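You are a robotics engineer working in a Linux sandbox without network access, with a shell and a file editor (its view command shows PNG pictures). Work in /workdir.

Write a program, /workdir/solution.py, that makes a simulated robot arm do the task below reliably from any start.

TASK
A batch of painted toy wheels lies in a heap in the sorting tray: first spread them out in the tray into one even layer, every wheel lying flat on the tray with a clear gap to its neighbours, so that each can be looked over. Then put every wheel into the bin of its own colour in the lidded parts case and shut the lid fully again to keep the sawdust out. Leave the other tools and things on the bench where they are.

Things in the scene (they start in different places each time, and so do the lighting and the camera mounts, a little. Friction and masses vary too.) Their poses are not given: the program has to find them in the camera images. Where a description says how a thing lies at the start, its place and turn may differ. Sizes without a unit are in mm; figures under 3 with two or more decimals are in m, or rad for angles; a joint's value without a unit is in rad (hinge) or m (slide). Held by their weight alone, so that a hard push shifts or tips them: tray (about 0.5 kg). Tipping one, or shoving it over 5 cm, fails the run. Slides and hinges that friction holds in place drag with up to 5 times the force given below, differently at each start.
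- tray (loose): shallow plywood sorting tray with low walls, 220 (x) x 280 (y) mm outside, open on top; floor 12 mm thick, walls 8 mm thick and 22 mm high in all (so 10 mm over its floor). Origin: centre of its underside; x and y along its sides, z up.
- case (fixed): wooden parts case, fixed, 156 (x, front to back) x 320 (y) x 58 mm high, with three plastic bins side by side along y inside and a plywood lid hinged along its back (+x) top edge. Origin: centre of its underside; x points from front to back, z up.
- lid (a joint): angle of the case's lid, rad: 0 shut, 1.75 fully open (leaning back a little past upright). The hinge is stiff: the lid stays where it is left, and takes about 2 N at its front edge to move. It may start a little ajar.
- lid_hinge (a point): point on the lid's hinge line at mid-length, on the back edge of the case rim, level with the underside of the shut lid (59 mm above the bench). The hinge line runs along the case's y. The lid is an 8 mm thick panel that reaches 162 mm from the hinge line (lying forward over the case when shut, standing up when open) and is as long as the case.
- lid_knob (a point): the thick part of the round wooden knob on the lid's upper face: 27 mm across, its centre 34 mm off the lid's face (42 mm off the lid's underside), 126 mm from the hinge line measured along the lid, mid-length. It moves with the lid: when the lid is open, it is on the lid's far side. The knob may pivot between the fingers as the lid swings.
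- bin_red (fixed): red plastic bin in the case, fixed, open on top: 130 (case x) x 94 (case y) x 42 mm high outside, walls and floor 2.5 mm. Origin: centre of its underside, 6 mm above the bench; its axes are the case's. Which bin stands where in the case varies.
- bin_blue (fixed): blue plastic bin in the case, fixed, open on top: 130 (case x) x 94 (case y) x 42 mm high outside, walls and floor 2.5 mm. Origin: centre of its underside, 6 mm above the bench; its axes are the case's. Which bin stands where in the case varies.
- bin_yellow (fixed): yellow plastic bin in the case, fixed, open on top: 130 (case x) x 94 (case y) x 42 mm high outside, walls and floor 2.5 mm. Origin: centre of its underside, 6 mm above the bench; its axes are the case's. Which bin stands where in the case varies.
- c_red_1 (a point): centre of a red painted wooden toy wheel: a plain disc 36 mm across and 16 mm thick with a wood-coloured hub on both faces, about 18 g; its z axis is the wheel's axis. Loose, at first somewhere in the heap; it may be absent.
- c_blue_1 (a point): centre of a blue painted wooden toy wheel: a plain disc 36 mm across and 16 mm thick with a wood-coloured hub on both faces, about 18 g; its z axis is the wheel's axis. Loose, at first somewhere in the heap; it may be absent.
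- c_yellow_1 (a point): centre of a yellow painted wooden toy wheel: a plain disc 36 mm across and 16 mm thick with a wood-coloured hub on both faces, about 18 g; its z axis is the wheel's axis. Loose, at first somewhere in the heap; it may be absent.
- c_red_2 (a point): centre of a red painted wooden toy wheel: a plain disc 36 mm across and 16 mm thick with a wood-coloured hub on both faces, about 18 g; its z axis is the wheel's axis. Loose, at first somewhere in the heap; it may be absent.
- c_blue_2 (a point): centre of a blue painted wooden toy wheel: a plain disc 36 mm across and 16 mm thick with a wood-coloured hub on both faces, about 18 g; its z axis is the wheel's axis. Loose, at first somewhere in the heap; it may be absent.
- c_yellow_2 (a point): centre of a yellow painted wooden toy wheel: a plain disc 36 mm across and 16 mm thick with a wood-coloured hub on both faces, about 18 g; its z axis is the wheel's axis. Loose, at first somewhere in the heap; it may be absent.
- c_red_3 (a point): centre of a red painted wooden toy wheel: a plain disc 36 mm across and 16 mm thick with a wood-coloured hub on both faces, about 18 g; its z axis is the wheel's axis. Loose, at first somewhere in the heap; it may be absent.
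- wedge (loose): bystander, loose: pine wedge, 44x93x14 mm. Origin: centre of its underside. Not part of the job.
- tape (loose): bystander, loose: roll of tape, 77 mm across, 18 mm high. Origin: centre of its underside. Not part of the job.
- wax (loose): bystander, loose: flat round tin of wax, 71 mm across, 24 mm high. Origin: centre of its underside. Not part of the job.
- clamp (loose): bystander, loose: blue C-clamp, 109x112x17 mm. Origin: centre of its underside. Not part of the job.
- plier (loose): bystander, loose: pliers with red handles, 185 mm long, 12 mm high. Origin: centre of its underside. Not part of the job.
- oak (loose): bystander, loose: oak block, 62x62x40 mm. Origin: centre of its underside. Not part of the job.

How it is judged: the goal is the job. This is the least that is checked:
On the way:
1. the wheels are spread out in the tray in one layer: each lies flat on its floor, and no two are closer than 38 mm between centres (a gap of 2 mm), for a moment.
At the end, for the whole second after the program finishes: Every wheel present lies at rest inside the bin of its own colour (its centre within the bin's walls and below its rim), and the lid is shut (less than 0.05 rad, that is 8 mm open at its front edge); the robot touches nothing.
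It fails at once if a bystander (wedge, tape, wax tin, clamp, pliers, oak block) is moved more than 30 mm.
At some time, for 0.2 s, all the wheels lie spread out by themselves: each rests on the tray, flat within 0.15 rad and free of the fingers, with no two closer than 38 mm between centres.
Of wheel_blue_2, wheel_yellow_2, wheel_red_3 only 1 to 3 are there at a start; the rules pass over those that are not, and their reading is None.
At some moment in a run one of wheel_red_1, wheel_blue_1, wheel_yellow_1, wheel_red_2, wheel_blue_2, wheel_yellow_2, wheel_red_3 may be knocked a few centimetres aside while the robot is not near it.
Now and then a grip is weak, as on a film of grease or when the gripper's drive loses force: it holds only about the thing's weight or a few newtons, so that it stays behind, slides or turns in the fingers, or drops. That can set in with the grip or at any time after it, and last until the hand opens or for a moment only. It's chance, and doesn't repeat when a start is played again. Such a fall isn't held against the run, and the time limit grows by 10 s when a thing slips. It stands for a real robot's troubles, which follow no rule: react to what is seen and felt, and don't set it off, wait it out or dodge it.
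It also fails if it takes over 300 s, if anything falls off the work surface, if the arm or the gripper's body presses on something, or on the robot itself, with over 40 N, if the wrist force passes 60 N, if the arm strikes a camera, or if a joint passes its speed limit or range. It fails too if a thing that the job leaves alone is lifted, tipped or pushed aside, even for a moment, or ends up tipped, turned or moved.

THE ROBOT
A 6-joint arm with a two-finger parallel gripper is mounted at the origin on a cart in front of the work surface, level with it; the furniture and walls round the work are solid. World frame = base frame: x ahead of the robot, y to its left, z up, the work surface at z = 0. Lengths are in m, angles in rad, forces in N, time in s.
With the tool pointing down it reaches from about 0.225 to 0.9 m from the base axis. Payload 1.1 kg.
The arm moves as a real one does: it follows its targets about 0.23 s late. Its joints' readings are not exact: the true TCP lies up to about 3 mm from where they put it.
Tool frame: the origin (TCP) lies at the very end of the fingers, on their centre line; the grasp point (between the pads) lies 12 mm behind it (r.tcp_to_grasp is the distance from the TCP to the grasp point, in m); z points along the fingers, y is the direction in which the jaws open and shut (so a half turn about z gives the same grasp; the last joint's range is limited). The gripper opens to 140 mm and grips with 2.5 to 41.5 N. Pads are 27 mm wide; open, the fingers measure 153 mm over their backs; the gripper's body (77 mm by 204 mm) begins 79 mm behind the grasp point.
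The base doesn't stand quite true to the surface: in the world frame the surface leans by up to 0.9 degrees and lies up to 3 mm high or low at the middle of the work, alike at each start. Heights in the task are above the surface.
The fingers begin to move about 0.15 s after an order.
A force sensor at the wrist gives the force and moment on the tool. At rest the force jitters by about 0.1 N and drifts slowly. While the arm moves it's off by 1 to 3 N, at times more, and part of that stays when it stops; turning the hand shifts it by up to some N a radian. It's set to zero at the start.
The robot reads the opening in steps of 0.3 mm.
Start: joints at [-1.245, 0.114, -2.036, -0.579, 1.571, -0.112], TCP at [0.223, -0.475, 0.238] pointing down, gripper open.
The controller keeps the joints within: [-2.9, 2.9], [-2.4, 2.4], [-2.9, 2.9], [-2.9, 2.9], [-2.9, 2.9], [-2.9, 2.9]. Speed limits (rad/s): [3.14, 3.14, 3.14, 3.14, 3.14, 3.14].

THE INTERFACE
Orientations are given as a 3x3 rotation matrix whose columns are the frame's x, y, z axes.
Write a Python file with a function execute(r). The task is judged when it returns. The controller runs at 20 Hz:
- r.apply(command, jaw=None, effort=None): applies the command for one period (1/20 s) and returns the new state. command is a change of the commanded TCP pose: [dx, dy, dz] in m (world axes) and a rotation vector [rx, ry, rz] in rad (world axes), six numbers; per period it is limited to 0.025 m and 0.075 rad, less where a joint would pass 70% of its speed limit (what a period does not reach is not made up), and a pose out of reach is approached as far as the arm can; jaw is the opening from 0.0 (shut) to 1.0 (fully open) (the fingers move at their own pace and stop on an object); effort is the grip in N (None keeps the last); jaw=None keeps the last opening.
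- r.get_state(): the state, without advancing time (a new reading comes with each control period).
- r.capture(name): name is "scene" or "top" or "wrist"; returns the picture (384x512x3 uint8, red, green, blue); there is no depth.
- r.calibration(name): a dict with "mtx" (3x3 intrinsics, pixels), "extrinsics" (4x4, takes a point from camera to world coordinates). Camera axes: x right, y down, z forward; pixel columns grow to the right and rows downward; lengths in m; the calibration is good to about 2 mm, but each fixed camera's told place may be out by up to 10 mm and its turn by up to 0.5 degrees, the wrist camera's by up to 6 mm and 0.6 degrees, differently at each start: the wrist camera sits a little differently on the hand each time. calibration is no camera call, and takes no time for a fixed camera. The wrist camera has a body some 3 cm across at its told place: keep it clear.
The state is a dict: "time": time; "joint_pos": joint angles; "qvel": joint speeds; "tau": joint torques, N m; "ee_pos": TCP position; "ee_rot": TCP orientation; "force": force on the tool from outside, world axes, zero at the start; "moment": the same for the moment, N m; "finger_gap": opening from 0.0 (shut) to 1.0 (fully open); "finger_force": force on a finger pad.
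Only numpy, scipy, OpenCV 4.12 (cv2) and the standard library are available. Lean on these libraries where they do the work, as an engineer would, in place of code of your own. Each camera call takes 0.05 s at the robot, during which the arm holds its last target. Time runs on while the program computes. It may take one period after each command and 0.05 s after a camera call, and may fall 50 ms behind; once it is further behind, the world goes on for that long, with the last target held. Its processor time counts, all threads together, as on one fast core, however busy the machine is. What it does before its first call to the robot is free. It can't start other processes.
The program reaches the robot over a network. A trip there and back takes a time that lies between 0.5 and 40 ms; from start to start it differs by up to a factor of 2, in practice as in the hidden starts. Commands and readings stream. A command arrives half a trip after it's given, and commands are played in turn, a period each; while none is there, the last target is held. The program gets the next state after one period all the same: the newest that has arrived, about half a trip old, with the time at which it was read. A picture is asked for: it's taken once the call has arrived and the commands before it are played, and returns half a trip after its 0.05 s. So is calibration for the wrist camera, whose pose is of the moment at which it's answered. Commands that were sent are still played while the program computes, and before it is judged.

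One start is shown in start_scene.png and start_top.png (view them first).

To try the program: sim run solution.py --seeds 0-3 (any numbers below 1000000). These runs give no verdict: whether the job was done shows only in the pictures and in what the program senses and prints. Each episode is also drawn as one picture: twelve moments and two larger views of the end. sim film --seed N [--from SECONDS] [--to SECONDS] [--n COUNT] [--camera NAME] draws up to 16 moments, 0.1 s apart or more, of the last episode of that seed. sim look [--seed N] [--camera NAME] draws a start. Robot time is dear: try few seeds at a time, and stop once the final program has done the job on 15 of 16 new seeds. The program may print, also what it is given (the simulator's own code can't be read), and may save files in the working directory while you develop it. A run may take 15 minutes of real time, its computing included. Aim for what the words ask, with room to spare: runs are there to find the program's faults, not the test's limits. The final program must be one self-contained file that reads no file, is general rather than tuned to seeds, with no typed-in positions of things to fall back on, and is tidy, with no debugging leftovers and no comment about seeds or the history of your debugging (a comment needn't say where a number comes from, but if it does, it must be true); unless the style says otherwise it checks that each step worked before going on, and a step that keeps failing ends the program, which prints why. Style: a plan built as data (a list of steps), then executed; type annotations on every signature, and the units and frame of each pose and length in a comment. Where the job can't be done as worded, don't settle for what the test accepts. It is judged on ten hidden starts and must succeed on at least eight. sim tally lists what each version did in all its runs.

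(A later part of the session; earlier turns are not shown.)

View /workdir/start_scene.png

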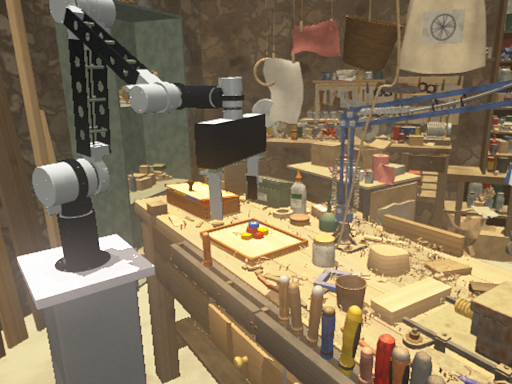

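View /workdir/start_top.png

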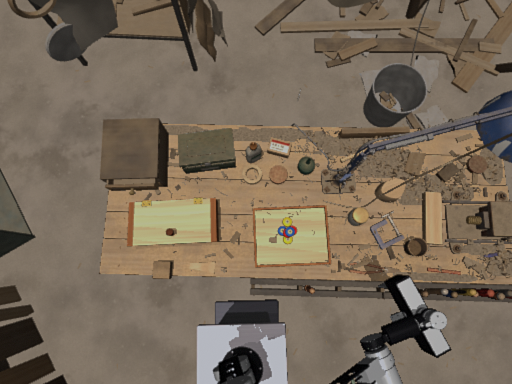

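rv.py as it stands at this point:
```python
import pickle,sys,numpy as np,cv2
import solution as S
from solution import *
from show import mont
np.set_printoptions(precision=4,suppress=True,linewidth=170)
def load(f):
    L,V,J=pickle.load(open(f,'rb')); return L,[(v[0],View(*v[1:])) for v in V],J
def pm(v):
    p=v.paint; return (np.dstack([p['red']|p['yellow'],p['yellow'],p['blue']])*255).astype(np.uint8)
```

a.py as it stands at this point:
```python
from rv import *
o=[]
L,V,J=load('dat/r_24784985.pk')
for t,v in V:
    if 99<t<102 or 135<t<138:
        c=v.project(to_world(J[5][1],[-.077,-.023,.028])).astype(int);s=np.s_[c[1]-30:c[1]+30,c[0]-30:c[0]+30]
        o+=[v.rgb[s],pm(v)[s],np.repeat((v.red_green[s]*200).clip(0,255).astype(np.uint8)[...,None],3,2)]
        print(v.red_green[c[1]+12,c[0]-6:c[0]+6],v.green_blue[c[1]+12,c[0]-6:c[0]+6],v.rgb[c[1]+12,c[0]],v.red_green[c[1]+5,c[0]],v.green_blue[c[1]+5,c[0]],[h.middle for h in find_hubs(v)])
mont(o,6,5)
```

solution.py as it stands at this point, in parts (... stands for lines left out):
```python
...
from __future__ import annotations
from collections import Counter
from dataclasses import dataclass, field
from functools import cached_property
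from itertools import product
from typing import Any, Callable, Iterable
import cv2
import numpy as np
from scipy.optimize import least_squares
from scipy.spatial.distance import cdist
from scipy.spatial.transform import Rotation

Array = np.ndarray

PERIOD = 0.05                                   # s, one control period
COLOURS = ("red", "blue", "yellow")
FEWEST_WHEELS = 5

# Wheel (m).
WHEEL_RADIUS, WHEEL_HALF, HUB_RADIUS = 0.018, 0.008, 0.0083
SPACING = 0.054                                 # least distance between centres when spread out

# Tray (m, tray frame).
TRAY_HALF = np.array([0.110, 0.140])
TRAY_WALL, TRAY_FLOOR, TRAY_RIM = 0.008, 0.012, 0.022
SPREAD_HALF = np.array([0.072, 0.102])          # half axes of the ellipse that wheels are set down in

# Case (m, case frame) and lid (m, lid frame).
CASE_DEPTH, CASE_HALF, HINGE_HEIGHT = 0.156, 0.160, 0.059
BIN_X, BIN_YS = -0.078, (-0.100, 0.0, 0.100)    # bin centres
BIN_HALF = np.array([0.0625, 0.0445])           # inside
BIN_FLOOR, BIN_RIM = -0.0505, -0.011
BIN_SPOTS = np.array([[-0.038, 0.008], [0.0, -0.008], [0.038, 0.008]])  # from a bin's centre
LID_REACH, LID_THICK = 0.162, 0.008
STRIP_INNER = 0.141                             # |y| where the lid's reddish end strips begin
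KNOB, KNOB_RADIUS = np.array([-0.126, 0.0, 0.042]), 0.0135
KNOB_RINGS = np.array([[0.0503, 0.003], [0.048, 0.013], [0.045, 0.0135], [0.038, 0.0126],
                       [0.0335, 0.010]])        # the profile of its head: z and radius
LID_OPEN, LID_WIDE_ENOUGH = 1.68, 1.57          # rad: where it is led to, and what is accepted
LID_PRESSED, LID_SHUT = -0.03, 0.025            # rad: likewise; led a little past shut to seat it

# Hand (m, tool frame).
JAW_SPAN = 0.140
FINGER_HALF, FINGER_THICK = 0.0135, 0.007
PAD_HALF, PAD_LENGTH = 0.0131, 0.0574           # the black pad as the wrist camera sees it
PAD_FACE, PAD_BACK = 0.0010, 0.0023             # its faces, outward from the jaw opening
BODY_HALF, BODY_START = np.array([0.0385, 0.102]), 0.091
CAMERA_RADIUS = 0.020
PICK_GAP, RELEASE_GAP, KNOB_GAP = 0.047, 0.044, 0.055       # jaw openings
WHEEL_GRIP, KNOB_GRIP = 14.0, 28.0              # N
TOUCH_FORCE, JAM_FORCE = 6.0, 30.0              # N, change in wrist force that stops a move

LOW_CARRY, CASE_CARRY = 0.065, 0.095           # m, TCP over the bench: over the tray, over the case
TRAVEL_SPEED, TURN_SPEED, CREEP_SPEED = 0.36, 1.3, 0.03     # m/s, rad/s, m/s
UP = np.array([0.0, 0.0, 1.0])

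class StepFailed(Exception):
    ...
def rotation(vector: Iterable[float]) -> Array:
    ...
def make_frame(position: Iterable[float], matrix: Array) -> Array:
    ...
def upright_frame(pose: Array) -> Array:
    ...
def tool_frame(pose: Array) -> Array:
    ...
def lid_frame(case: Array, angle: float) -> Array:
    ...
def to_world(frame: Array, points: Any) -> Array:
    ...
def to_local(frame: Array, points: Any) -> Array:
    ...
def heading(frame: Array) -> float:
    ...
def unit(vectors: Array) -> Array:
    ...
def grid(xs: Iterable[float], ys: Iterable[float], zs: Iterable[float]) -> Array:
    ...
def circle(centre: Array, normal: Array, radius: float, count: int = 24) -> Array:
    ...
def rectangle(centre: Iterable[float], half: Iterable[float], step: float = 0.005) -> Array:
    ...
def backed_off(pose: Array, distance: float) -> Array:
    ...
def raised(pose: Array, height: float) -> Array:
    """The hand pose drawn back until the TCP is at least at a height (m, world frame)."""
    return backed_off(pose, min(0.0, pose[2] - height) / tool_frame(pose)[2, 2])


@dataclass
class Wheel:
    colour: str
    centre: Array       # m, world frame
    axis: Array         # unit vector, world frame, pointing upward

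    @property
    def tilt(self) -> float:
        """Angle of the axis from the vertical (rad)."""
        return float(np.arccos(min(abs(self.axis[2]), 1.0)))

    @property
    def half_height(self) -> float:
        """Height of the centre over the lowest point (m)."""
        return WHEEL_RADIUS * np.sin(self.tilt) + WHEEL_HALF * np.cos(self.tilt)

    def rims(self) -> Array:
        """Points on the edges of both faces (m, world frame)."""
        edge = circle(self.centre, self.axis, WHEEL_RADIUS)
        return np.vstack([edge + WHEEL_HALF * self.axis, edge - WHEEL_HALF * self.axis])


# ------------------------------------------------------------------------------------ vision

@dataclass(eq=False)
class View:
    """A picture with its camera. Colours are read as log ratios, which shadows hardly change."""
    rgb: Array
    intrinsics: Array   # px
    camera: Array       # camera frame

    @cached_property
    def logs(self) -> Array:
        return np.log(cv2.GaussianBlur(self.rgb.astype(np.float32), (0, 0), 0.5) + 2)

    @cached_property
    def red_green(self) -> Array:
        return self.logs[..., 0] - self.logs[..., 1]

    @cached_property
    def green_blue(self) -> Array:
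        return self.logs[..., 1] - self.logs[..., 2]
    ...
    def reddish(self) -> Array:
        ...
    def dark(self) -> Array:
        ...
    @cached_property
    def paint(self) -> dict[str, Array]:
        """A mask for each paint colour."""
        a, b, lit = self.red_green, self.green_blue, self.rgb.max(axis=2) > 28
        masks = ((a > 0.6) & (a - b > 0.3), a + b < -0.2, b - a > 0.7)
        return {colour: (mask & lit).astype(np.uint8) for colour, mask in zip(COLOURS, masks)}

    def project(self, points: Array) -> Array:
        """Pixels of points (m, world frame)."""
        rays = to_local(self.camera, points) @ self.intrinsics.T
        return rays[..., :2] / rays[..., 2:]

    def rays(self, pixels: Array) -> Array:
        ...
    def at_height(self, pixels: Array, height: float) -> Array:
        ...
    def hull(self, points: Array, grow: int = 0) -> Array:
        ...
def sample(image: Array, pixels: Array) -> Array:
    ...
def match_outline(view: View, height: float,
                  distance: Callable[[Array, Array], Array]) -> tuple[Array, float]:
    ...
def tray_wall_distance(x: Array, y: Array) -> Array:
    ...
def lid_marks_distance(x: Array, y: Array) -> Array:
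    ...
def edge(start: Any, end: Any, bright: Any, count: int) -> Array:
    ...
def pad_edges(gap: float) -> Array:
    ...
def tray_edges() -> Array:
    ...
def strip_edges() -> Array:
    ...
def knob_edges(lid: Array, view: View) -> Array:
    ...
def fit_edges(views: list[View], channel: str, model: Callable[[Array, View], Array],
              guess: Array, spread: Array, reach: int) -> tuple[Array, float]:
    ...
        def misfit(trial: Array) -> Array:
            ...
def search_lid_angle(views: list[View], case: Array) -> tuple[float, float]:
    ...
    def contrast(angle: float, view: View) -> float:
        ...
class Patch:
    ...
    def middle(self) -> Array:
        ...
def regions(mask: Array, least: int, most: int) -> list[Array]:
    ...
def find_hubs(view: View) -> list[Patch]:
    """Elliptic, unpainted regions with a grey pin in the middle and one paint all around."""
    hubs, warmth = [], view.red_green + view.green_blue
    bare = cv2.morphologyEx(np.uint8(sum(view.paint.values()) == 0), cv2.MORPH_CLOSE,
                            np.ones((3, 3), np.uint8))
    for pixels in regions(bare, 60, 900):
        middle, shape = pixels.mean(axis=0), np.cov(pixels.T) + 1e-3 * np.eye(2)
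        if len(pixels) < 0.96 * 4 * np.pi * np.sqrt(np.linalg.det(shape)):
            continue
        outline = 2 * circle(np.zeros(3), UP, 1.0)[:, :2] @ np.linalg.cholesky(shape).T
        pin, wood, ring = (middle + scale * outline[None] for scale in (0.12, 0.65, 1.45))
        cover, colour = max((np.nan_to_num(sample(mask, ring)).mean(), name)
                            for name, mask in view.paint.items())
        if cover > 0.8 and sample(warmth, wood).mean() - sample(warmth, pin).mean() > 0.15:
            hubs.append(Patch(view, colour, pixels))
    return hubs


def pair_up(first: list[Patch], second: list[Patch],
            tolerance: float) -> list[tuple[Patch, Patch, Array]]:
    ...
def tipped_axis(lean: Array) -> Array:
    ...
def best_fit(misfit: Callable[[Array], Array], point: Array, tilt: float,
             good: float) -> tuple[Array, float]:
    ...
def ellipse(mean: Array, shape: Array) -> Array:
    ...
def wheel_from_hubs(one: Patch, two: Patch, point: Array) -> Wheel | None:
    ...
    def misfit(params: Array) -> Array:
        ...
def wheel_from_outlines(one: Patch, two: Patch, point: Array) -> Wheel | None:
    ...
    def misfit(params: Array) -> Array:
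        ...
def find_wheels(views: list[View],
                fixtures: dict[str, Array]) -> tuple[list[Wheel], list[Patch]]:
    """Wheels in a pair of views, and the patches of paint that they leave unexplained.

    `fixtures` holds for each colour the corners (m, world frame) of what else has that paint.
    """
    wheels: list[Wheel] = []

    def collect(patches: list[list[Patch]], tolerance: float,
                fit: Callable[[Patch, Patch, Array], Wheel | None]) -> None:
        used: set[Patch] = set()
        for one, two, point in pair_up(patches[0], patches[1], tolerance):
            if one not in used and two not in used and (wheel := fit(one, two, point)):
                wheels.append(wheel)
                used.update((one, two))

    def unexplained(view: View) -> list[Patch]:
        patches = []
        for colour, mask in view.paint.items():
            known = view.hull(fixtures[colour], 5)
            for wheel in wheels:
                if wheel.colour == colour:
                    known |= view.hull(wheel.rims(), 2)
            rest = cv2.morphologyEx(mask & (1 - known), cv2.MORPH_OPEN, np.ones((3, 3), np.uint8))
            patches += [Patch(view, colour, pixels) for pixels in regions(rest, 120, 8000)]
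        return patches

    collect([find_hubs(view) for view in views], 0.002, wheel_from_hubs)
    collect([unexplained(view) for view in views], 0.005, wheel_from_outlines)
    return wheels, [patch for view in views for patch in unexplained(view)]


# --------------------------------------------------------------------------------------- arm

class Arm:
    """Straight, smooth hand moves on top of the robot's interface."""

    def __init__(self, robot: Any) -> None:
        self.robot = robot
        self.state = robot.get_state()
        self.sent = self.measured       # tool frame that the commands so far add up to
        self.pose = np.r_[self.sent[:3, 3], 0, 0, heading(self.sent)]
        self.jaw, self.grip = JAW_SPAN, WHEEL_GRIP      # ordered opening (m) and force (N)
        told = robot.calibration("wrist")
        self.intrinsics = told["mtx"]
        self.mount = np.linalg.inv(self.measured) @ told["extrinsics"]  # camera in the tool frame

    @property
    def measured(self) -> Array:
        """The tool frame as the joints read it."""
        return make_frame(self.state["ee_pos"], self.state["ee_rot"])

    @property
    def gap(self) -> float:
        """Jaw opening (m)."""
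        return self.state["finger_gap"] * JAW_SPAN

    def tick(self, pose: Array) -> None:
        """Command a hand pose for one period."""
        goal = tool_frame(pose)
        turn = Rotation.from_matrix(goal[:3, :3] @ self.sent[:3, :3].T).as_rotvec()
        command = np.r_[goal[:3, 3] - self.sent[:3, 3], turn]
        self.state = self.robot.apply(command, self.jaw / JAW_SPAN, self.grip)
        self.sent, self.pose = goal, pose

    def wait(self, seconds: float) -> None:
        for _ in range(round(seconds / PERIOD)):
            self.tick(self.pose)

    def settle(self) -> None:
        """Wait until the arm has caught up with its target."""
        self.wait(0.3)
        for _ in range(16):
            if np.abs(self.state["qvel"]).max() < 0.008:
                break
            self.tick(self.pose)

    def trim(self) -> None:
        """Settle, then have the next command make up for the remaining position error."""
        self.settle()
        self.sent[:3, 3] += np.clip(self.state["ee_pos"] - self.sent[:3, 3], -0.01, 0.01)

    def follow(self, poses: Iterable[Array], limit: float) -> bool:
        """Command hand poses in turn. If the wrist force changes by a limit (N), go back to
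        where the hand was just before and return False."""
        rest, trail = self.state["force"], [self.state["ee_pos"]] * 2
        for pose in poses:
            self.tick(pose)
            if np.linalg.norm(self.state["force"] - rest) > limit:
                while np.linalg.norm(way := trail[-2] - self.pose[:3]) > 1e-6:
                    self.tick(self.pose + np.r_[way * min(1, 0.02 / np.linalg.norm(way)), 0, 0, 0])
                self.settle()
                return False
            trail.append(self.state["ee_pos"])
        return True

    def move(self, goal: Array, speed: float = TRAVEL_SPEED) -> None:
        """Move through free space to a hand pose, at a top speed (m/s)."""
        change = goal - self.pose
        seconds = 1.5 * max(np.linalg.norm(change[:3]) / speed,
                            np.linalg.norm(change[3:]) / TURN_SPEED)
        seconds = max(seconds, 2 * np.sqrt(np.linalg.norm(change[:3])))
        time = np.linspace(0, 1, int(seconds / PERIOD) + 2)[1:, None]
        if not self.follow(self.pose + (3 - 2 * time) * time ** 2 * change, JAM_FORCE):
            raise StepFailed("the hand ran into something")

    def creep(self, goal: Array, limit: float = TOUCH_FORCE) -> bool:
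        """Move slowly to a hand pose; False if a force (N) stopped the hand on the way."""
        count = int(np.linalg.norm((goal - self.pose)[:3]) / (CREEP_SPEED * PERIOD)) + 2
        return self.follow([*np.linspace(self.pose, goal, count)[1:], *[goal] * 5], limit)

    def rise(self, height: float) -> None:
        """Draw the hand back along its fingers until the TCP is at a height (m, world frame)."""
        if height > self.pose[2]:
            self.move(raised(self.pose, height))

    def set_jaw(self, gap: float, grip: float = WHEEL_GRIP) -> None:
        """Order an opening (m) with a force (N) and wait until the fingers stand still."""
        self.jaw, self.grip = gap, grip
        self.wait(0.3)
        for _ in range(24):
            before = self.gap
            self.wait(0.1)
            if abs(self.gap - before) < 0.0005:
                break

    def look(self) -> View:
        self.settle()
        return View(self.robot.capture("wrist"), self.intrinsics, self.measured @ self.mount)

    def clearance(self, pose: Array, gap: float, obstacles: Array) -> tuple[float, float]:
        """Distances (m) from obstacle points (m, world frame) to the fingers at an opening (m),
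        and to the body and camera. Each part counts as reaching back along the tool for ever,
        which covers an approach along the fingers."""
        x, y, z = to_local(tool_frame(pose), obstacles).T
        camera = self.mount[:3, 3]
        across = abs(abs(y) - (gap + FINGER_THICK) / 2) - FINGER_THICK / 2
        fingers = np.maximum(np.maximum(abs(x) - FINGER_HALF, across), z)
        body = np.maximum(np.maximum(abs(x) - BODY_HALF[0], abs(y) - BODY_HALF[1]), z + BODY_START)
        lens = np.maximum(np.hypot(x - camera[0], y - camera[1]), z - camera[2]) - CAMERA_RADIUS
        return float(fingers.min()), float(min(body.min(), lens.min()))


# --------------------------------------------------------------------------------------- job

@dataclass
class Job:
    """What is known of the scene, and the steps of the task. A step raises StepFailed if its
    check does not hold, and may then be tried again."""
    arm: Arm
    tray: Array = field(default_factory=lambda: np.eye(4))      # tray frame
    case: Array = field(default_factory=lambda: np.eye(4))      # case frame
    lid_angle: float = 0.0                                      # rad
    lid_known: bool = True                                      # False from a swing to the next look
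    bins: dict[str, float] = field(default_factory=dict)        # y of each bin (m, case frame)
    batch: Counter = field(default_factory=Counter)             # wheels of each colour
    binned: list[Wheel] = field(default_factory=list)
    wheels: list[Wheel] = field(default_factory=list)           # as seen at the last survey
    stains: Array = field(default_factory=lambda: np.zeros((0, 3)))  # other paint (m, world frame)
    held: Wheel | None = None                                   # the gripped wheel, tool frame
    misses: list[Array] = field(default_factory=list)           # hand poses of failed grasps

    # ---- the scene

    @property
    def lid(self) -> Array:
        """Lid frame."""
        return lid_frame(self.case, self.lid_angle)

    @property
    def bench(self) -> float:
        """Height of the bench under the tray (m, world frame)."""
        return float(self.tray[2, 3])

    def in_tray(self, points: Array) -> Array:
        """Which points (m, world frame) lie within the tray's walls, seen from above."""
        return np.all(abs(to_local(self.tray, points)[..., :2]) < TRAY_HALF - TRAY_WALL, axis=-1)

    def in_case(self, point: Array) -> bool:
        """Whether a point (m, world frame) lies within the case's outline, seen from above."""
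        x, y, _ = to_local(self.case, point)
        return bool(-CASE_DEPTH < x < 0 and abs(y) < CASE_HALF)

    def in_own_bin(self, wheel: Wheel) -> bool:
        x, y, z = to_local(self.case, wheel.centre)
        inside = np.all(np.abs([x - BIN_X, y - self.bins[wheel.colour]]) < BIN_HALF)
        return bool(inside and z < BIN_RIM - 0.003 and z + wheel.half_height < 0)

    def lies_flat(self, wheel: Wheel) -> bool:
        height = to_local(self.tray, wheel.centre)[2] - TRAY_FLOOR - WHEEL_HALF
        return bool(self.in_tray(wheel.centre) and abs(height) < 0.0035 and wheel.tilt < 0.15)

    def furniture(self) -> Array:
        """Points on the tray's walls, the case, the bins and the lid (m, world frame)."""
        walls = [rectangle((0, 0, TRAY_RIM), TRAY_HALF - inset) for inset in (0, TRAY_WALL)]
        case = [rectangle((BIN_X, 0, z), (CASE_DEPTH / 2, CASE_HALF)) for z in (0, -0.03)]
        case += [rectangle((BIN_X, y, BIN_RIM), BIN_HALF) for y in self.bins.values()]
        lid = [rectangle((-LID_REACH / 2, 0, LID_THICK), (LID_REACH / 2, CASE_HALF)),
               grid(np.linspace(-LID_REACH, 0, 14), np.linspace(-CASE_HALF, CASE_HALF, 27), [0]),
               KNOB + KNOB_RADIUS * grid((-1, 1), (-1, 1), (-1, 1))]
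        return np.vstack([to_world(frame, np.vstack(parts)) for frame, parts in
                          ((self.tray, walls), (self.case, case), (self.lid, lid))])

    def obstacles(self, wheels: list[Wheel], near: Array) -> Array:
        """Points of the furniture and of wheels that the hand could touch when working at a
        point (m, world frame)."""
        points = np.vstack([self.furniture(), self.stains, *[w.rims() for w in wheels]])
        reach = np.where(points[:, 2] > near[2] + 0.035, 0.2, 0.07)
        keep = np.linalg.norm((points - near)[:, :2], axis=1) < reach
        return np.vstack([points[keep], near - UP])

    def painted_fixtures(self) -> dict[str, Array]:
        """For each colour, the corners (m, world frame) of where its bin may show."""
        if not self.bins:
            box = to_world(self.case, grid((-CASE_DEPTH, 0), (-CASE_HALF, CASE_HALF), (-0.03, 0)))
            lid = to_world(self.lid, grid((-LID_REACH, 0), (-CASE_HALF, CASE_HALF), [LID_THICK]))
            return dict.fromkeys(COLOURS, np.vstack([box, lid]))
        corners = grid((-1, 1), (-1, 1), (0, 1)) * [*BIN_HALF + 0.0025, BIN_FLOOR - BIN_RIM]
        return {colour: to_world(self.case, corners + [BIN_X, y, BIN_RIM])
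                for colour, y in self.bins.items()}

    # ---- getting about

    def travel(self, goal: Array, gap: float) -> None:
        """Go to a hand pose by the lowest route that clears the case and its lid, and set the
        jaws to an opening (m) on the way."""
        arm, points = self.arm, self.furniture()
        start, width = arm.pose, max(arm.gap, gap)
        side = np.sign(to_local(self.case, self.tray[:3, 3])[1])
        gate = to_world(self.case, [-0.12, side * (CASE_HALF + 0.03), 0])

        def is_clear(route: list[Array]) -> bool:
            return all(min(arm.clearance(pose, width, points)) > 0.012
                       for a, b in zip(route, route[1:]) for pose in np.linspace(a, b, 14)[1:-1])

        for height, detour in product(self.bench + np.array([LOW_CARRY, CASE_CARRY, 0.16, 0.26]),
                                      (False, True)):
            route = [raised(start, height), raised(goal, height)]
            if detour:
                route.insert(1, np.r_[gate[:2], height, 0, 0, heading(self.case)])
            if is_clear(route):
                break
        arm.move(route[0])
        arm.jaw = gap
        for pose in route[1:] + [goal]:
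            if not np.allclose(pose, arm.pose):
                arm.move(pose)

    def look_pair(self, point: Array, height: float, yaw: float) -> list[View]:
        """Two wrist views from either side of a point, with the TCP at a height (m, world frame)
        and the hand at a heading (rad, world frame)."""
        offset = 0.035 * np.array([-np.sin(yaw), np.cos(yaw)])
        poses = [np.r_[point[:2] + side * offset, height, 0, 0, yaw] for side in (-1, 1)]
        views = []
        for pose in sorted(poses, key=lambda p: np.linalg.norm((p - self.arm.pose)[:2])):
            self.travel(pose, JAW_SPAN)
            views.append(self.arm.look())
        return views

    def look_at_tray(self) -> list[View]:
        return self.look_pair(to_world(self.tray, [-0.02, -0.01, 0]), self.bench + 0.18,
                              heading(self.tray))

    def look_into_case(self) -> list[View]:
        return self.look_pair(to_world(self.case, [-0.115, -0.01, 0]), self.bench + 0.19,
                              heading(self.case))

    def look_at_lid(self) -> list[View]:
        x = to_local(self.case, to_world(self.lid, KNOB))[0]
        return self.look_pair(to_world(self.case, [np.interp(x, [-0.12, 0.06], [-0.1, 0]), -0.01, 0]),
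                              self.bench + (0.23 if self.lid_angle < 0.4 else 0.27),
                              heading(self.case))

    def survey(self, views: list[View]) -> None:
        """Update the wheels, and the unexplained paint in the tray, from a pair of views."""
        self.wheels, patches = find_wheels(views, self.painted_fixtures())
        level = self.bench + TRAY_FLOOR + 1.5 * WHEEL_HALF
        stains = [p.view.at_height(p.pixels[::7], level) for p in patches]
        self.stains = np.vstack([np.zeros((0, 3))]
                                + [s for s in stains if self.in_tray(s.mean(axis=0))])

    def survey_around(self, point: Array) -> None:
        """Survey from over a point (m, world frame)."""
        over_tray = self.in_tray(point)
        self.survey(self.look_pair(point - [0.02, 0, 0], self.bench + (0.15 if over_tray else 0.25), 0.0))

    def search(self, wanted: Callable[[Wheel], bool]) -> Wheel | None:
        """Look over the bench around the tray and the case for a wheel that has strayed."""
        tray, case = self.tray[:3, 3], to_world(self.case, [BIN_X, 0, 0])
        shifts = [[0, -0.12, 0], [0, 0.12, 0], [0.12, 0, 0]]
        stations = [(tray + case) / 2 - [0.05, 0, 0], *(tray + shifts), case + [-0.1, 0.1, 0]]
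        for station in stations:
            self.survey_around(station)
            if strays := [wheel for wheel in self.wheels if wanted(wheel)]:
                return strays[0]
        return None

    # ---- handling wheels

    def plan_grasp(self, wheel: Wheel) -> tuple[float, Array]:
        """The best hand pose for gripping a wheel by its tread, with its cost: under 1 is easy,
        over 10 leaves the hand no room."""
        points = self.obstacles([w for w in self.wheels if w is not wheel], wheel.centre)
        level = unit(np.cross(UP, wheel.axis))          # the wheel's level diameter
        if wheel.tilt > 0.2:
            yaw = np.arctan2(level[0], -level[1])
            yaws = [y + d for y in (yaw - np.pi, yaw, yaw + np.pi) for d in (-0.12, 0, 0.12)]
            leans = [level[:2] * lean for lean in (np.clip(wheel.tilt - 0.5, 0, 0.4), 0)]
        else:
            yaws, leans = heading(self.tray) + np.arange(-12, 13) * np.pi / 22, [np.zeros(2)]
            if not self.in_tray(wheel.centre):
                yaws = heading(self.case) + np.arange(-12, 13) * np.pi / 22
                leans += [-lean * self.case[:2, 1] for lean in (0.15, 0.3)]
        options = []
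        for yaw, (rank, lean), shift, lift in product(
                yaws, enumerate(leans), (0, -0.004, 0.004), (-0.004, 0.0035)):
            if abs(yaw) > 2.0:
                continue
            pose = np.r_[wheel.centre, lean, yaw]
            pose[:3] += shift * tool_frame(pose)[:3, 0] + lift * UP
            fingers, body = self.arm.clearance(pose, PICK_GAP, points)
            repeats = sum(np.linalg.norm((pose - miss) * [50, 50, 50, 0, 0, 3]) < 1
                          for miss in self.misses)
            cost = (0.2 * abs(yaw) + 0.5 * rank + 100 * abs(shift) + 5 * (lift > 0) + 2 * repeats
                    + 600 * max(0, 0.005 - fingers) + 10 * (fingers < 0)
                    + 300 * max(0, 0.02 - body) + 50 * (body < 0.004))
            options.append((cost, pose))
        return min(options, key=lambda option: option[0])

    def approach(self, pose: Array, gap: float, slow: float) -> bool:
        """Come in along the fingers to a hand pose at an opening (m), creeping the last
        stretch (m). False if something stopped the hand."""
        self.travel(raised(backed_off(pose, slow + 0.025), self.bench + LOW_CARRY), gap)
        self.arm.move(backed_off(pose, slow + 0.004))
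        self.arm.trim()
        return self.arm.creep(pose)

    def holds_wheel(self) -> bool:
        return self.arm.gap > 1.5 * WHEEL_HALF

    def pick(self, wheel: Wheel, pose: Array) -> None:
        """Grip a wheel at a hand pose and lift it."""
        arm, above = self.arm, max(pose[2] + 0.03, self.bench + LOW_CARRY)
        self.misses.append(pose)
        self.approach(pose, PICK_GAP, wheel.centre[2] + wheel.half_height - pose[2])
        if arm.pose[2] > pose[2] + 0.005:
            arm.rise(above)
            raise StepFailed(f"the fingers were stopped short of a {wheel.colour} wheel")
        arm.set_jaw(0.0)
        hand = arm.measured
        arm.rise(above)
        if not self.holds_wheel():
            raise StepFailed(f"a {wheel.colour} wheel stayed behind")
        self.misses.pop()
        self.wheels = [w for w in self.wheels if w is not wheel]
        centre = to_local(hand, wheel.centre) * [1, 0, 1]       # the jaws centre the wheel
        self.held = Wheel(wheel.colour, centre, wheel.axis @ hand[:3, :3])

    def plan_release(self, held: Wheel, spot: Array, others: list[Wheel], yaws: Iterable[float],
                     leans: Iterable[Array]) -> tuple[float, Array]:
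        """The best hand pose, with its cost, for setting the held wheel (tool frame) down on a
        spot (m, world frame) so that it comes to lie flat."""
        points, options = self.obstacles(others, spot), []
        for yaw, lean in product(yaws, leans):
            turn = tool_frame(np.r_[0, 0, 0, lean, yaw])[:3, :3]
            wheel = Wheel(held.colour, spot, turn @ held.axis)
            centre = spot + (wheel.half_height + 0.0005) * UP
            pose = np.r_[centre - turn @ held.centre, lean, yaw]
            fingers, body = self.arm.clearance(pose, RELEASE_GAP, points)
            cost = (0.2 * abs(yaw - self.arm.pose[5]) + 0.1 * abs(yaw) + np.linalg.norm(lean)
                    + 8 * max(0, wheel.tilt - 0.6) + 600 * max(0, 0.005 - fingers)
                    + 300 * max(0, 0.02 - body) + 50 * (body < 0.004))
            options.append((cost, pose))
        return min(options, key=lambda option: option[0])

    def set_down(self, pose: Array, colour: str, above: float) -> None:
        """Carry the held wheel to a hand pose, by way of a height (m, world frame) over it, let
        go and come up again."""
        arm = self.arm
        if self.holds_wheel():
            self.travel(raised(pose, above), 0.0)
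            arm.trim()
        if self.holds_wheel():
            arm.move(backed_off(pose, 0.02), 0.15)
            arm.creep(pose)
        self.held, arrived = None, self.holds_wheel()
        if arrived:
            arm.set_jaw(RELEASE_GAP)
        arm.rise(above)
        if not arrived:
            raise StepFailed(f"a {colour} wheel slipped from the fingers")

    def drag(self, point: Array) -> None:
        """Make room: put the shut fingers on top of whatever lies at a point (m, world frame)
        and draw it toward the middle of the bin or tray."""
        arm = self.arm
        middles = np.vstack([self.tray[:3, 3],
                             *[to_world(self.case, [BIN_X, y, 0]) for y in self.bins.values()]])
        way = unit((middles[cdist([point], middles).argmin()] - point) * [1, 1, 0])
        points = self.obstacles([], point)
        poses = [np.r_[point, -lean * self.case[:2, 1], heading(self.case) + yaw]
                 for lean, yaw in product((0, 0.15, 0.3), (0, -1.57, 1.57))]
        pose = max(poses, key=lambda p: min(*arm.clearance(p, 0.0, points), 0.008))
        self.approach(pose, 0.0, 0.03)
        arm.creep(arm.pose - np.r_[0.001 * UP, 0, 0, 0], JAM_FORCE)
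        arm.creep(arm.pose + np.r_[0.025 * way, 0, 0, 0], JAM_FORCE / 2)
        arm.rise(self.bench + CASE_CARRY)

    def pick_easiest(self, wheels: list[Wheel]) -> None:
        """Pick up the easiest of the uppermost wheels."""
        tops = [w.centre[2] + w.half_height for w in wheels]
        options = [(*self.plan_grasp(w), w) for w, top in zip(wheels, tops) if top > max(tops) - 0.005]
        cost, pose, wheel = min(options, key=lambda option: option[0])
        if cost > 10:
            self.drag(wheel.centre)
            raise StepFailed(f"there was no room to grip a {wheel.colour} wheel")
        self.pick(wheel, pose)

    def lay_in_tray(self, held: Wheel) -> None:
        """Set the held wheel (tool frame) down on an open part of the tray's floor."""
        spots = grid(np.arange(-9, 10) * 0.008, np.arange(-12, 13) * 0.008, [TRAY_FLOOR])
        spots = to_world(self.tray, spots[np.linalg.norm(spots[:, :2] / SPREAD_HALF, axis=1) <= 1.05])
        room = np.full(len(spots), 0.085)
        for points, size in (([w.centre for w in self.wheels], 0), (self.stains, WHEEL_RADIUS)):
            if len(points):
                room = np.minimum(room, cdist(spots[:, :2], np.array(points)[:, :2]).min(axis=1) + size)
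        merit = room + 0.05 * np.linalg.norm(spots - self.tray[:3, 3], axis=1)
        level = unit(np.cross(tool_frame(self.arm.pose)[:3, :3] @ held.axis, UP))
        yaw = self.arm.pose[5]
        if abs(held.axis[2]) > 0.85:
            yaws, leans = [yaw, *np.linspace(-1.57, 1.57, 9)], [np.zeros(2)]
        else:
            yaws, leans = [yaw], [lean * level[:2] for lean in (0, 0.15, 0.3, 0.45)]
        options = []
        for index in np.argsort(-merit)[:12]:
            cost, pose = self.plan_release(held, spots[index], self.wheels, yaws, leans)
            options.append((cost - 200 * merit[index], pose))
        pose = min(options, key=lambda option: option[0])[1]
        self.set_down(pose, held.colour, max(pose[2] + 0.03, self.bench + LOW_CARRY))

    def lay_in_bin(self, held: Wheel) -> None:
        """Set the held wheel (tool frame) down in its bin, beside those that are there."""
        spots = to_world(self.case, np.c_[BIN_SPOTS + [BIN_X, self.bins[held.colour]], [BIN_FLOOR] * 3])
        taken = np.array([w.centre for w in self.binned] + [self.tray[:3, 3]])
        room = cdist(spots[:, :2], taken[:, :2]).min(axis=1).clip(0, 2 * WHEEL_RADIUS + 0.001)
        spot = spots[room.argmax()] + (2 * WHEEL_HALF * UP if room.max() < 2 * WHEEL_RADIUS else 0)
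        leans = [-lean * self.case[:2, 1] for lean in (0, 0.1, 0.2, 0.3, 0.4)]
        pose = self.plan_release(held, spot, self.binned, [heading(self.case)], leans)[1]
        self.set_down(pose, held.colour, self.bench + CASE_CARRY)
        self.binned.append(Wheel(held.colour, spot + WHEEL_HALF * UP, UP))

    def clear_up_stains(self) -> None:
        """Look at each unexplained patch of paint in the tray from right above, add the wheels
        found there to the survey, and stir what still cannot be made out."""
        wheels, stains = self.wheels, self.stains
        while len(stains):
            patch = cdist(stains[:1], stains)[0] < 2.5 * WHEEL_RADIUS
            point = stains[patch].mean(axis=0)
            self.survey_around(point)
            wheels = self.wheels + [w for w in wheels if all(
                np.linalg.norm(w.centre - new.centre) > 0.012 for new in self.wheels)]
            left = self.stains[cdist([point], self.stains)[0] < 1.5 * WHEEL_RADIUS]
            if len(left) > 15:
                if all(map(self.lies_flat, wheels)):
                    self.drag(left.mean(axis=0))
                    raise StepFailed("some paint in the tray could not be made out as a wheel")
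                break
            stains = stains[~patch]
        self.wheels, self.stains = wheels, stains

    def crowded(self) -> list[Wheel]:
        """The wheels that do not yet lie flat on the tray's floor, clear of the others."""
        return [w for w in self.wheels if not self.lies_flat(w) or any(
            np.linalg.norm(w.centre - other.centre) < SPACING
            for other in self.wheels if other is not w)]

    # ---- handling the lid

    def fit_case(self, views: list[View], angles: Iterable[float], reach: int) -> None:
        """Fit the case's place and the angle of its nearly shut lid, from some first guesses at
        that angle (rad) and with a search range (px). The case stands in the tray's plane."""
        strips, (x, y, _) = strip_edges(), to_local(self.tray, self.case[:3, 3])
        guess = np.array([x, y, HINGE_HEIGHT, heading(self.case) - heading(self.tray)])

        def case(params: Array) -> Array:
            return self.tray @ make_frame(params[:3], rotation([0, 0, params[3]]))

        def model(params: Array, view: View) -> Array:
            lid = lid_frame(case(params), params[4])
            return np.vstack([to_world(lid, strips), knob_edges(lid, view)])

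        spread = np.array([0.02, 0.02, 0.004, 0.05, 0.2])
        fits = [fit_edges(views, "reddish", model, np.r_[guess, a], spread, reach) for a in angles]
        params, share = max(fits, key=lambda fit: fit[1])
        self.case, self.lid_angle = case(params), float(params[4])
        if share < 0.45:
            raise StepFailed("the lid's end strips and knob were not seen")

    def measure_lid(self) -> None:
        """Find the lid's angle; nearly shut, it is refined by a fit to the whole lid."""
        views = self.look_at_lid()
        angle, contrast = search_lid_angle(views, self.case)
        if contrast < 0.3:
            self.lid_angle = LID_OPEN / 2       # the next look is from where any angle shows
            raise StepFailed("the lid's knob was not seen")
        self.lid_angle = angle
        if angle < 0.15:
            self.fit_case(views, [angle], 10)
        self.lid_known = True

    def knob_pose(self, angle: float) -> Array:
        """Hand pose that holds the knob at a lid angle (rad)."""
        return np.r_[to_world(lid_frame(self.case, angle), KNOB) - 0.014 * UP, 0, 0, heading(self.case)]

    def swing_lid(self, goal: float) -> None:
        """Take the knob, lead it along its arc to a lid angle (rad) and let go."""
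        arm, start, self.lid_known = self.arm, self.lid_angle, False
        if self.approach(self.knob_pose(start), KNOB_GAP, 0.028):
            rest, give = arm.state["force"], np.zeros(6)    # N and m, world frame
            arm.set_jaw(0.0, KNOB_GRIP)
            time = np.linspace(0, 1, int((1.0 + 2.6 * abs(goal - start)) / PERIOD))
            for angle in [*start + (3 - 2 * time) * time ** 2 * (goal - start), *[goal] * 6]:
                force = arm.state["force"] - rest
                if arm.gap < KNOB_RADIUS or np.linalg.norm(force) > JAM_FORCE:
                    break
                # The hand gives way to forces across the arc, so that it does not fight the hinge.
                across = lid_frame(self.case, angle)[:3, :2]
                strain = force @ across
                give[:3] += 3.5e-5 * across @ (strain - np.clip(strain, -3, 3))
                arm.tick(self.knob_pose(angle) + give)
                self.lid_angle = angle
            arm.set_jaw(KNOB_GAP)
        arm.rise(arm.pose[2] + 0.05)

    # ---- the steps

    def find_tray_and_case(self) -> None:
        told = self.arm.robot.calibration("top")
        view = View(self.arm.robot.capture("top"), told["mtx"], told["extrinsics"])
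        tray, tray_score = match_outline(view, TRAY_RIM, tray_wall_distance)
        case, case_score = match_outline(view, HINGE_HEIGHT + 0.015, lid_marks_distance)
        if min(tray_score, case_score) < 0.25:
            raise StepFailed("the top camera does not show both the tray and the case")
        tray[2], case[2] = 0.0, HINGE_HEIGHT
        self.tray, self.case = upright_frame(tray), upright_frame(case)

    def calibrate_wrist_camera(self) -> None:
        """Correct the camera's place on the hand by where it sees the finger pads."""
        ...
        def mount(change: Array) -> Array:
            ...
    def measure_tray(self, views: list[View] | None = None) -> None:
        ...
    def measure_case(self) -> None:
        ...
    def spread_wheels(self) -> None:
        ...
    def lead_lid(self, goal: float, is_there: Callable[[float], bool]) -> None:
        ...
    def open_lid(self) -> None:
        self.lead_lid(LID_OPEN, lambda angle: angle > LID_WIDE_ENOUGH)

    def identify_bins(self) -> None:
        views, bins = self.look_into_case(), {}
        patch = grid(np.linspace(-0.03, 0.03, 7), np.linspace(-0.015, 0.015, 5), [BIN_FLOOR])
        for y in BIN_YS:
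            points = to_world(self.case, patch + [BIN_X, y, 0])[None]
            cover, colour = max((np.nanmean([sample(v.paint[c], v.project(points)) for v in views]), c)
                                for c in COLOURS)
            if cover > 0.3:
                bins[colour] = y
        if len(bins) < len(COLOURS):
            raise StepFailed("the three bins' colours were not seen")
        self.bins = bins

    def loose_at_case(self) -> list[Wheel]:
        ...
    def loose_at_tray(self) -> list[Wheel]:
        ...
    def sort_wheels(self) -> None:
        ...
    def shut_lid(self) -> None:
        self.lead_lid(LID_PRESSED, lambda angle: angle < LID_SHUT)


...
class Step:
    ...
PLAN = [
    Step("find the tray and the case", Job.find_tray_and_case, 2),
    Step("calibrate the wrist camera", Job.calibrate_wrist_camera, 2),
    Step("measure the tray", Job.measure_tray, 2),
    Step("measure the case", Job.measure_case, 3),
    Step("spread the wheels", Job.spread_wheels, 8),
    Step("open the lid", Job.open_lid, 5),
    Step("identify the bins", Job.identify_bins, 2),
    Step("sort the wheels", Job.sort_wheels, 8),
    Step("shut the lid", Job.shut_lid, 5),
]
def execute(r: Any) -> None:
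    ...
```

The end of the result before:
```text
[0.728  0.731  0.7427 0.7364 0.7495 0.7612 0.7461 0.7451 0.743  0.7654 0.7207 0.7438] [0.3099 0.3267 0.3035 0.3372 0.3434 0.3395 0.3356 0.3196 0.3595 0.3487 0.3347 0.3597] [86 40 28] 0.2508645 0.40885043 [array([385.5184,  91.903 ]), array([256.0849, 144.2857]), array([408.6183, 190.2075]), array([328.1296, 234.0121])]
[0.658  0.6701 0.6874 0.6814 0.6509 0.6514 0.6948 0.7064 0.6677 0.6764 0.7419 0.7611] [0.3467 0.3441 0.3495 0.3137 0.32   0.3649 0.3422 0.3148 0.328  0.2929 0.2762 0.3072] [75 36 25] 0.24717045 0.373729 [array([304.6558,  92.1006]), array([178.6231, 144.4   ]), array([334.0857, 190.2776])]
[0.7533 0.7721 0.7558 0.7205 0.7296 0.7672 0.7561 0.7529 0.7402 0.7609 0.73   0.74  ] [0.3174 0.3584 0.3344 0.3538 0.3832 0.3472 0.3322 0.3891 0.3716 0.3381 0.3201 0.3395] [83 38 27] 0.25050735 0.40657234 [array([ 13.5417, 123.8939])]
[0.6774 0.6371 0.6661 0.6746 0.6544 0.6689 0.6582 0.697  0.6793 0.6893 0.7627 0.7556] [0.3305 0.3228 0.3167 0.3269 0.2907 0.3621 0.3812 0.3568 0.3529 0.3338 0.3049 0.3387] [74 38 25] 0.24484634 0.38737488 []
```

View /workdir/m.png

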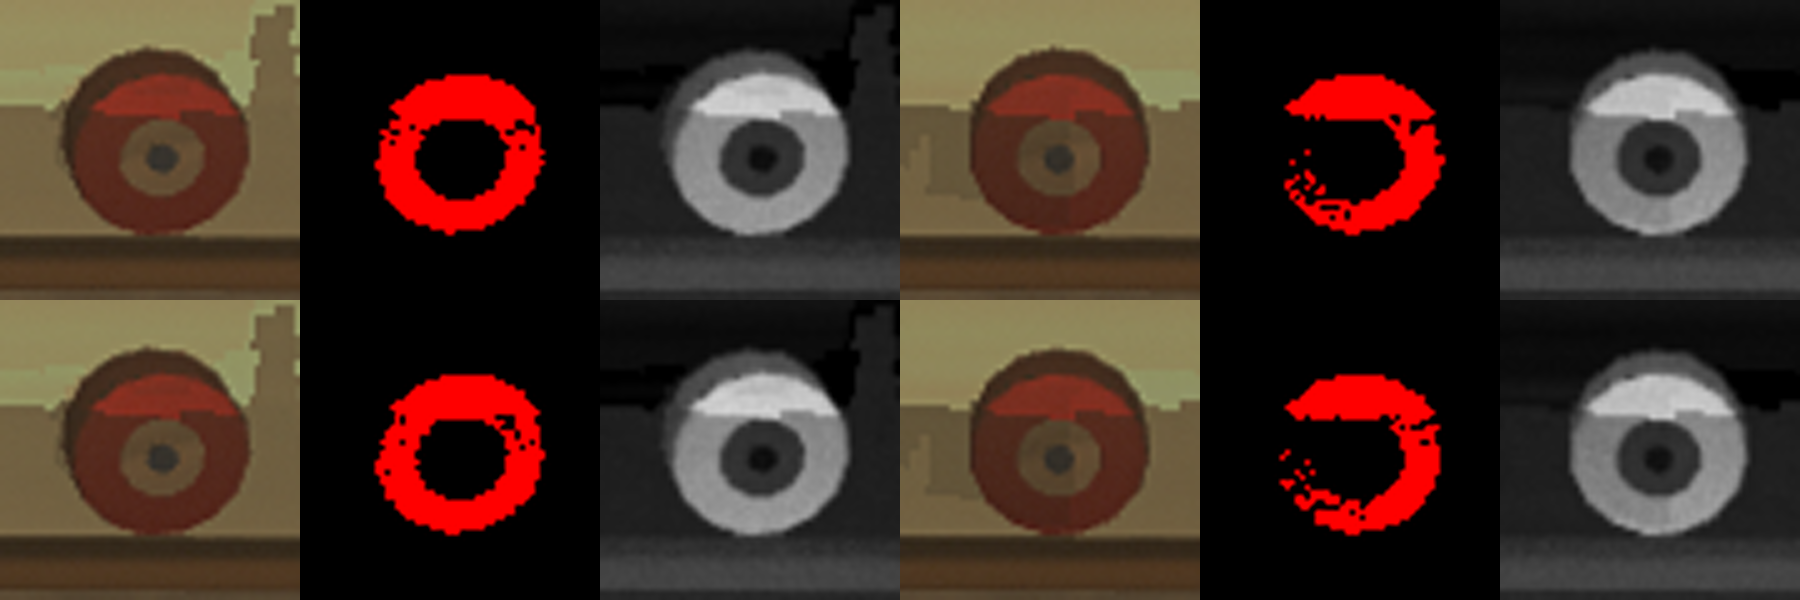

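```bash
cd /workdir; cat > marg.py <<'E'
from rv import *
import glob
for f in sorted(glob.glob('dat/r_*.pk'))[int(sys.argv[1]):]:
    L,V,J=load(f);R={c:[] for c in COLOURS};H=[];F=[];W=[]
    for n,tray,case,ang,bins,ws in J:
        for t,v in V[n-2:n]:
            g=lambda P:np.c_[sample(v.red_green,v.project(P)[None])[0],sample(v.green_blue,v.project(P)[None])[0]]
            ws=[w for w in ws if w[2][2]>.99]
            for c,p,a in ws:
                if p[2]>max(w[1][2] for w in ws)-.006: R[c].append(g(circle(p+.008*a,a,.013)));H.append(g(circle(p+.008*a,a,.0055)))
            if not ws and n>6:F.append(g(to_world(tray,grid(np.linspace(-.06,.09,20),np.linspace(-.12,.12,20),[.012]))))
            W.append(g(to_world(tray,rectangle((0,0,.022),TRAY_HALF-.004))))
    q=lambda X,fn,p:np.nanpercentile(fn(*np.vstack(X).T),p).round(2) if X else None
    r=lambda a,b:a-b;bl=lambda a,b:-a-b;y=lambda a,b:b-a
    print(f,'red',q(R['red'],r,[.5,50]),'hub',q(H,r,99.5),'wall',q(W,r,90),'| blue',q(R['blue'],bl,[.5,50]),'hub',q(H,bl,99.5),'| yel',q(R['yellow'],y,[.5,50]),'hub',q(H,y,99.5),'floor',q(F,y,99),'wall',q(W,y,98))
E
python3 marg.py 0
```

```text
dat/r_24480366.pk red [0.97 1.25] hub -0.04 wall -0.06 | blue [0.88 1.09] hub -0.54 | yel [1.22 1.41] hub 0.12 floor 0.2 wall 0.13
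dat/r_24730329.pk red [0.52 0.89] hub -0.13 wall -0.11 | blue [0.5  0.83] hub -0.44 | yel [1.01 1.9 ] hub 0.38 floor None wall 0.23
dat/r_24772546.pk red [1.22 1.35] hub -0.1 wall -0.11 | blue [0.93 1.05] hub -0.55 | yel [1.82 2.28] hub 0.27 floor 0.25 wall 0.16
dat/r_24784985.pk red [0.47 0.62] hub -0.02 wall -0.14 | blue [0.22 0.58] hub -0.54 | yel [1.2  1.29] hub 0.25 floor 0.41 wall 0.22
```

```bash
cd /workdir; cat > a.py <<'E'
exec(open('ed.py').read())
between("    @cached_property\n    def paint","    def project",'''    def paint(self, levels: tuple[float, float, float]) -> dict[str, Array]:
        """A mask for each paint colour, of where it is stronger than its level."""
        a, b, lit = self.red_green, self.green_blue, self.rgb.max(axis=2) > 28
        strengths = (np.minimum(a - b, a - 0.25), -a - b, np.minimum(b - a, b))
        return {colour: np.uint8((strength > level) & lit)
                for colour, strength, level in zip(COLOURS, strengths, levels)}

''')
rep('''FEWEST_WHEELS = 5
''','''FEWEST_WHEELS = 5
SURE_PAINT = (0.22, 0.18, 0.70)                 # log ratios that tell each paint from anything else
FAINT_PAINT = (0.15, -0.15, 0.60)               # ... and from a wheel's hub, even under glare
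''')
rep('''    camera: Array       # camera frame
''','''    camera: Array       # camera frame
    fingers: Iterable[Array] = ()       # corners of each finger in sight (m, world frame)
''')
rep('''    hubs, warmth = [], view.red_green + view.green_blue
    bare = cv2.morphologyEx(np.uint8(sum(view.paint.values()) == 0), cv2.MORPH_CLOSE,
                            np.ones((3, 3), np.uint8))
''','''    hubs, warmth, paint = [], view.red_green + view.green_blue, view.paint(FAINT_PAINT)
    bare = np.uint8(sum(paint.values()) == 0)
    for speck in regions(1 - bare, 1, 120):     # a grey pin can pass for faint blue
        bare[tuple(speck.astype(int).T[::-1])] = 1
''')
rep("for name, mask in view.paint.items())","for name, mask in paint.items())")
rep('''        for colour, mask in view.paint.items():
            known = view.hull(fixtures[colour], 5)
''','''        for colour, mask in view.paint(SURE_PAINT).items():
            known = np.bitwise_or.reduce([view.hull(c, 5) for c in (fixtures[colour], *view.fingers)])
''')
rep('''        return View(self.robot.capture("wrist"), self.intrinsics, self.measured @ self.mount)
''','''        corners = grid((-FINGER_HALF, FINGER_HALF), self.gap / 2 + np.array([0, FINGER_THICK]),
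                       (-BODY_START, 0))
        fingers = [to_world(self.measured, corners * [1, side, 1]) for side in (-1, 1)]
        return View(self.robot.capture("wrist"), self.intrinsics, self.measured @ self.mount, fingers)
''')
rep('''        views, bins = self.look_into_case(), {}
''','''        views, bins = self.look_into_case(), {}
        paints = [view.paint(SURE_PAINT) for view in views]
''')
rep('''            cover, colour = max((np.nanmean([sample(v.paint[c], v.project(points)) for v in views]), c)
                                for c in COLOURS)
''','''            cover, colour = max(
                (np.nanmean([sample(p[c], v.project(points)) for p, v in zip(paints, views)]), c)
                for c in COLOURS)
''')
rep("np.linspace(-0.03, 0.03, 7)","np.linspace(-0.035, 0.015, 6)")
# lid
rep("KNOB_RINGS =","KNOB_PIVOT = np.array([-0.126, 0.0, 0.048])     # where the knob's head turns between the pads\nKNOB_RINGS =")
between("LID_OPEN, LID_WIDE","LID_PRESSED",'''LID_OPEN, LID_WIDE_ENOUGH = 1.66, 1.55          # rad: where it is led to, and what is accepted
LID_WORKABLE = 1.15                             # rad: accepted if something behind it is in the way
''')
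between("    def knob_pose","    # ---- the steps",'''    def knob_pose(self, angle: float) -> Array:
        """Hand pose that holds the knob at a lid angle (rad)."""
        pivot = to_world(lid_frame(self.case, angle), KNOB_PIVOT)
        return np.r_[pivot - KNOB_DEPTH * UP, 0, 0, heading(self.case)]

    def swing_lid(self, goal: float) -> None:
        """Take the knob, lead it along its arc toward a lid angle (rad) and let go. The swing
        ends early if the knob slips away or the lid meets a stop."""
        arm, start, hinge = self.arm, self.lid_angle, self.case[:3, 1]
        self.lid_known = self.lid_blocked = False
        if self.approach(self.knob_pose(start), KNOB_GAP, 0.026):
            rest, give, drags = arm.state["force"], np.zeros(6), []     # N, m (world frame), N
            arm.set_jaw(0.0, KNOB_GRIP)
            time = np.linspace(0, 1, int((1.0 + 2.6 * abs(goal - start)) / PERIOD))
            for angle in [*start + (3 - 2 * time) * time ** 2 * (goal - start), *[goal] * 6]:
                force = arm.state["force"] - rest
                onward = unit(np.cross(hinge, arm.state["ee_pos"] + KNOB_DEPTH * UP - self.case[:3, 3]))
                drags.append(-np.sign(goal - start) * force @ onward)
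                friction = np.median(drags) if len(drags) > 40 else HINGE_DRAG
                self.lid_blocked = drags[-1] > friction + 9
                if self.lid_blocked or arm.gap < KNOB_RADIUS or np.linalg.norm(force) > JAM_FORCE:
                    break
                # The hand gives way to forces across the arc, so that it does not fight the hinge.
                across = np.column_stack([hinge, np.cross(hinge, onward)])
                strain = force @ across
                give[:3] += 3.5e-5 * across @ (strain - np.clip(strain, -2.5, 2.5))
                arm.tick(self.knob_pose(angle) + give)
                self.lid_angle = angle
            arm.pose = np.r_[arm.state["ee_pos"], arm.pose[3:]]
            arm.set_jaw(KNOB_GAP)
        arm.rise(arm.pose[2] + 0.05)

''')
rep("WHEEL_GRIP, KNOB_GRIP =","KNOB_DEPTH = 0.016                              # how far the fingertips reach past the knob's pivot\nWHEEL_GRIP, KNOB_GRIP =")
rep("LID_PRESSED, LID_SHUT","HINGE_DRAG = 14.0                               # N at the knob, at most\nLID_PRESSED, LID_SHUT")
rep("    bins: dict[str","    lid_blocked: bool = False                                   # its last swing met a stop\n    bins: dict[str")
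rep("lambda angle: angle > LID_WIDE_ENOUGH)","lambda angle: angle > (LID_WORKABLE if self.lid_blocked\n                                                       else LID_WIDE_ENOUGH))")
rep('''        return self.look_pair(to_world(self.case, [-0.115, -0.01, 0]), self.bench + 0.19,
''','''        x = min(-0.115, -LID_REACH * np.cos(self.lid_angle) - 0.1)     # the camera looks past the lid
        return self.look_pair(to_world(self.case, [x, -0.01, 0]), self.bench + 0.19,
''')
rep("BIN_SPOTS = np.array([[-0.038, 0.008], [0.0, -0.008], [0.038, 0.008]])  # from a bin's centre","BIN_SPOTS = (-0.038, -0.028, -0.016, 0.0, 0.012, 0.024, 0.038), (0.008, -0.008)  # x, y from a bin's centre")
between("    def lay_in_bin","    def clear_up_stains",'''    def lay_in_bin(self, held: Wheel) -> None:
        """Set the held wheel (tool frame) down in its bin, from front to back, and on top of
        another only if the lid leaves no other place in reach."""
        leans = [-lean * self.case[:2, 1] for lean in np.arange(0, 0.55, 0.1)]  # away from the lid
        options = []
        for offset in grid(*BIN_SPOTS, [0]):
            spot = to_world(self.case, offset + [BIN_X, self.bins[held.colour], BIN_FLOOR])
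            gaps = [(np.linalg.norm((w.centre - spot)[:2]) - 2 * WHEEL_RADIUS, w) for w in self.binned]
            pile = max([0] + [w.centre[2] + w.half_height - spot[2] for gap, w in gaps if gap < 0.001])
            cost, pose = self.plan_release(held, spot + pile * UP, self.binned, [heading(self.case)], leans)
            tight = sum(max(0, 0.004 - max(gap, 0)) for gap, _ in gaps)
            options.append((cost + 30 * offset[0] + 300 * pile + 200 * tight, pose, spot + pile * UP))
        _, pose, spot = min(options, key=lambda option: option[0])
        self.set_down(pose, held.colour, self.bench + CASE_CARRY)
        self.binned.append(Wheel(held.colour, spot + WHEEL_HALF * UP, UP))

''')
save()
E
python3 a.py; sed -i 's/p=v.paint;/p=v.paint(SURE_PAINT);/' rv.py
cat > rep.py <<'E'
from rv import *
import glob,time
for f in sorted(glob.glob('dat/r_*.pk'))[int(sys.argv[1]):]:
    L,V,J=load(f);out=[];T=0
    for n,tray,case,ang,bins,ws in J:
        j=Job(None,tray,case,ang,bins=bins);t=time.time();j.survey([v for t,v in V[n-2:n]]);T=max(T,time.time()-t)
        out.append(f"{V[n-1][0]:.0f}:{len(ws)}>{len(j.wheels)}"+(f"s{len(j.stains)}" if len(j.stains) else ''))
    print(f,*out,round(T,2))
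E
python3 rep.py 0
cat > b.py <<'E'
from rv import *
import time
L,V,J=load('dat/r_24784985.pk')
class A(Arm):
    def __init__(s): s.mount=make_frame([.0845,-.016,-.172],np.eye(3)); s.pose=np.zeros(6)
n,tray,case,ang,bins,ws=J[-1]
for ang in (1.65,1.45,1.3,1.18):
    j=Job(A(),tray,case,ang,bins=bins)
    def sd(pose,c,ab): print(ang,to_local(case,pose[:3]),np.linalg.norm(pose[3:5]).round(2),np.round(j.arm.clearance(pose,RELEASE_GAP,j.obstacles(j.binned,pose[:3])),4),round(time.time()-t,2))
    j.set_down=sd
    for k in range(3): t=time.time();j.lay_in_bin(Wheel('red',np.array([0,0,-.004]),-UP))
E
python3 b.py
```

```text
dat/r_24480366.pk 12:2>2s473 22:5>5 32:5>5 44:5>5 54:3>3s541 56:4>4s150 64:5>5 75:5>5 94:5>5 105:4>4 117:3>3 130:2>2 143:1>1 156:0>0 159:5>5 0.14
dat/r_24730329.pk 14:2>2s473 23:3>3s434 33:6>6 44:6>6 54:6>6 64:6>6 0.14
dat/r_24772546.pk 13:3>2s478 22:5>5 32:3>3s573 43:5>5 53:5>5 63:5>5 81:0>0s145 84:5>5 95:4>4 108:3>3 120:2>2 132:1>1 146:0>0 149:5>5 0.13
dat/r_24784985.pk 13:1>1s440 22:2>2s428 32:5>5 44:3>3s380 53:4>5 56:4>4s19 66:4>5 68:4>4s24 87:0>0s36 90:4>5 101:3>4 112:2>3 125:1>2 137:0>1 140:1>1 152:0>0 155:5>5 0.14
1.65 [-0.1155  0.108  -0.0442] 0.1 [0.0077 0.0308] 0.01
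1.65 [-0.0767  0.092  -0.0409] 0.3 [0.0053 0.0253] 0.02
1.65 [-0.0379  0.1079 -0.0379] 0.5 [0.0047 0.0185] 0.02
1.45 [-0.1151  0.108  -0.0425] 0.2 [0.0056 0.0238] 0.01
1.45 [-0.0759  0.0919 -0.0379] 0.5 [0.0051 0.0196] 0.02
1.45 [-0.1149  0.1079 -0.0265] 0.2 [0.0061 0.0223] 0.02
1.3 [-0.1043  0.1079 -0.0393] 0.4 [0.0077 0.0227] 0.01
1.3 [-0.0531  0.108  -0.0425] 0.2 [0.0077 0.0079] 0.02
1.3 [-0.1141  0.0919 -0.0233] 0.4 [0.0063 0.0273] 0.02
1.18 [-0.1039  0.0919 -0.0379] 0.5 [0.0062 0.0195] 0.01
1.18 [-0.1137  0.0919 -0.0218] 0.5 [0.0051 0.0247] 0.01
1.18 [-0.0527  0.108  -0.0409] 0.3 [0.0077 0.0067] 0.02
```

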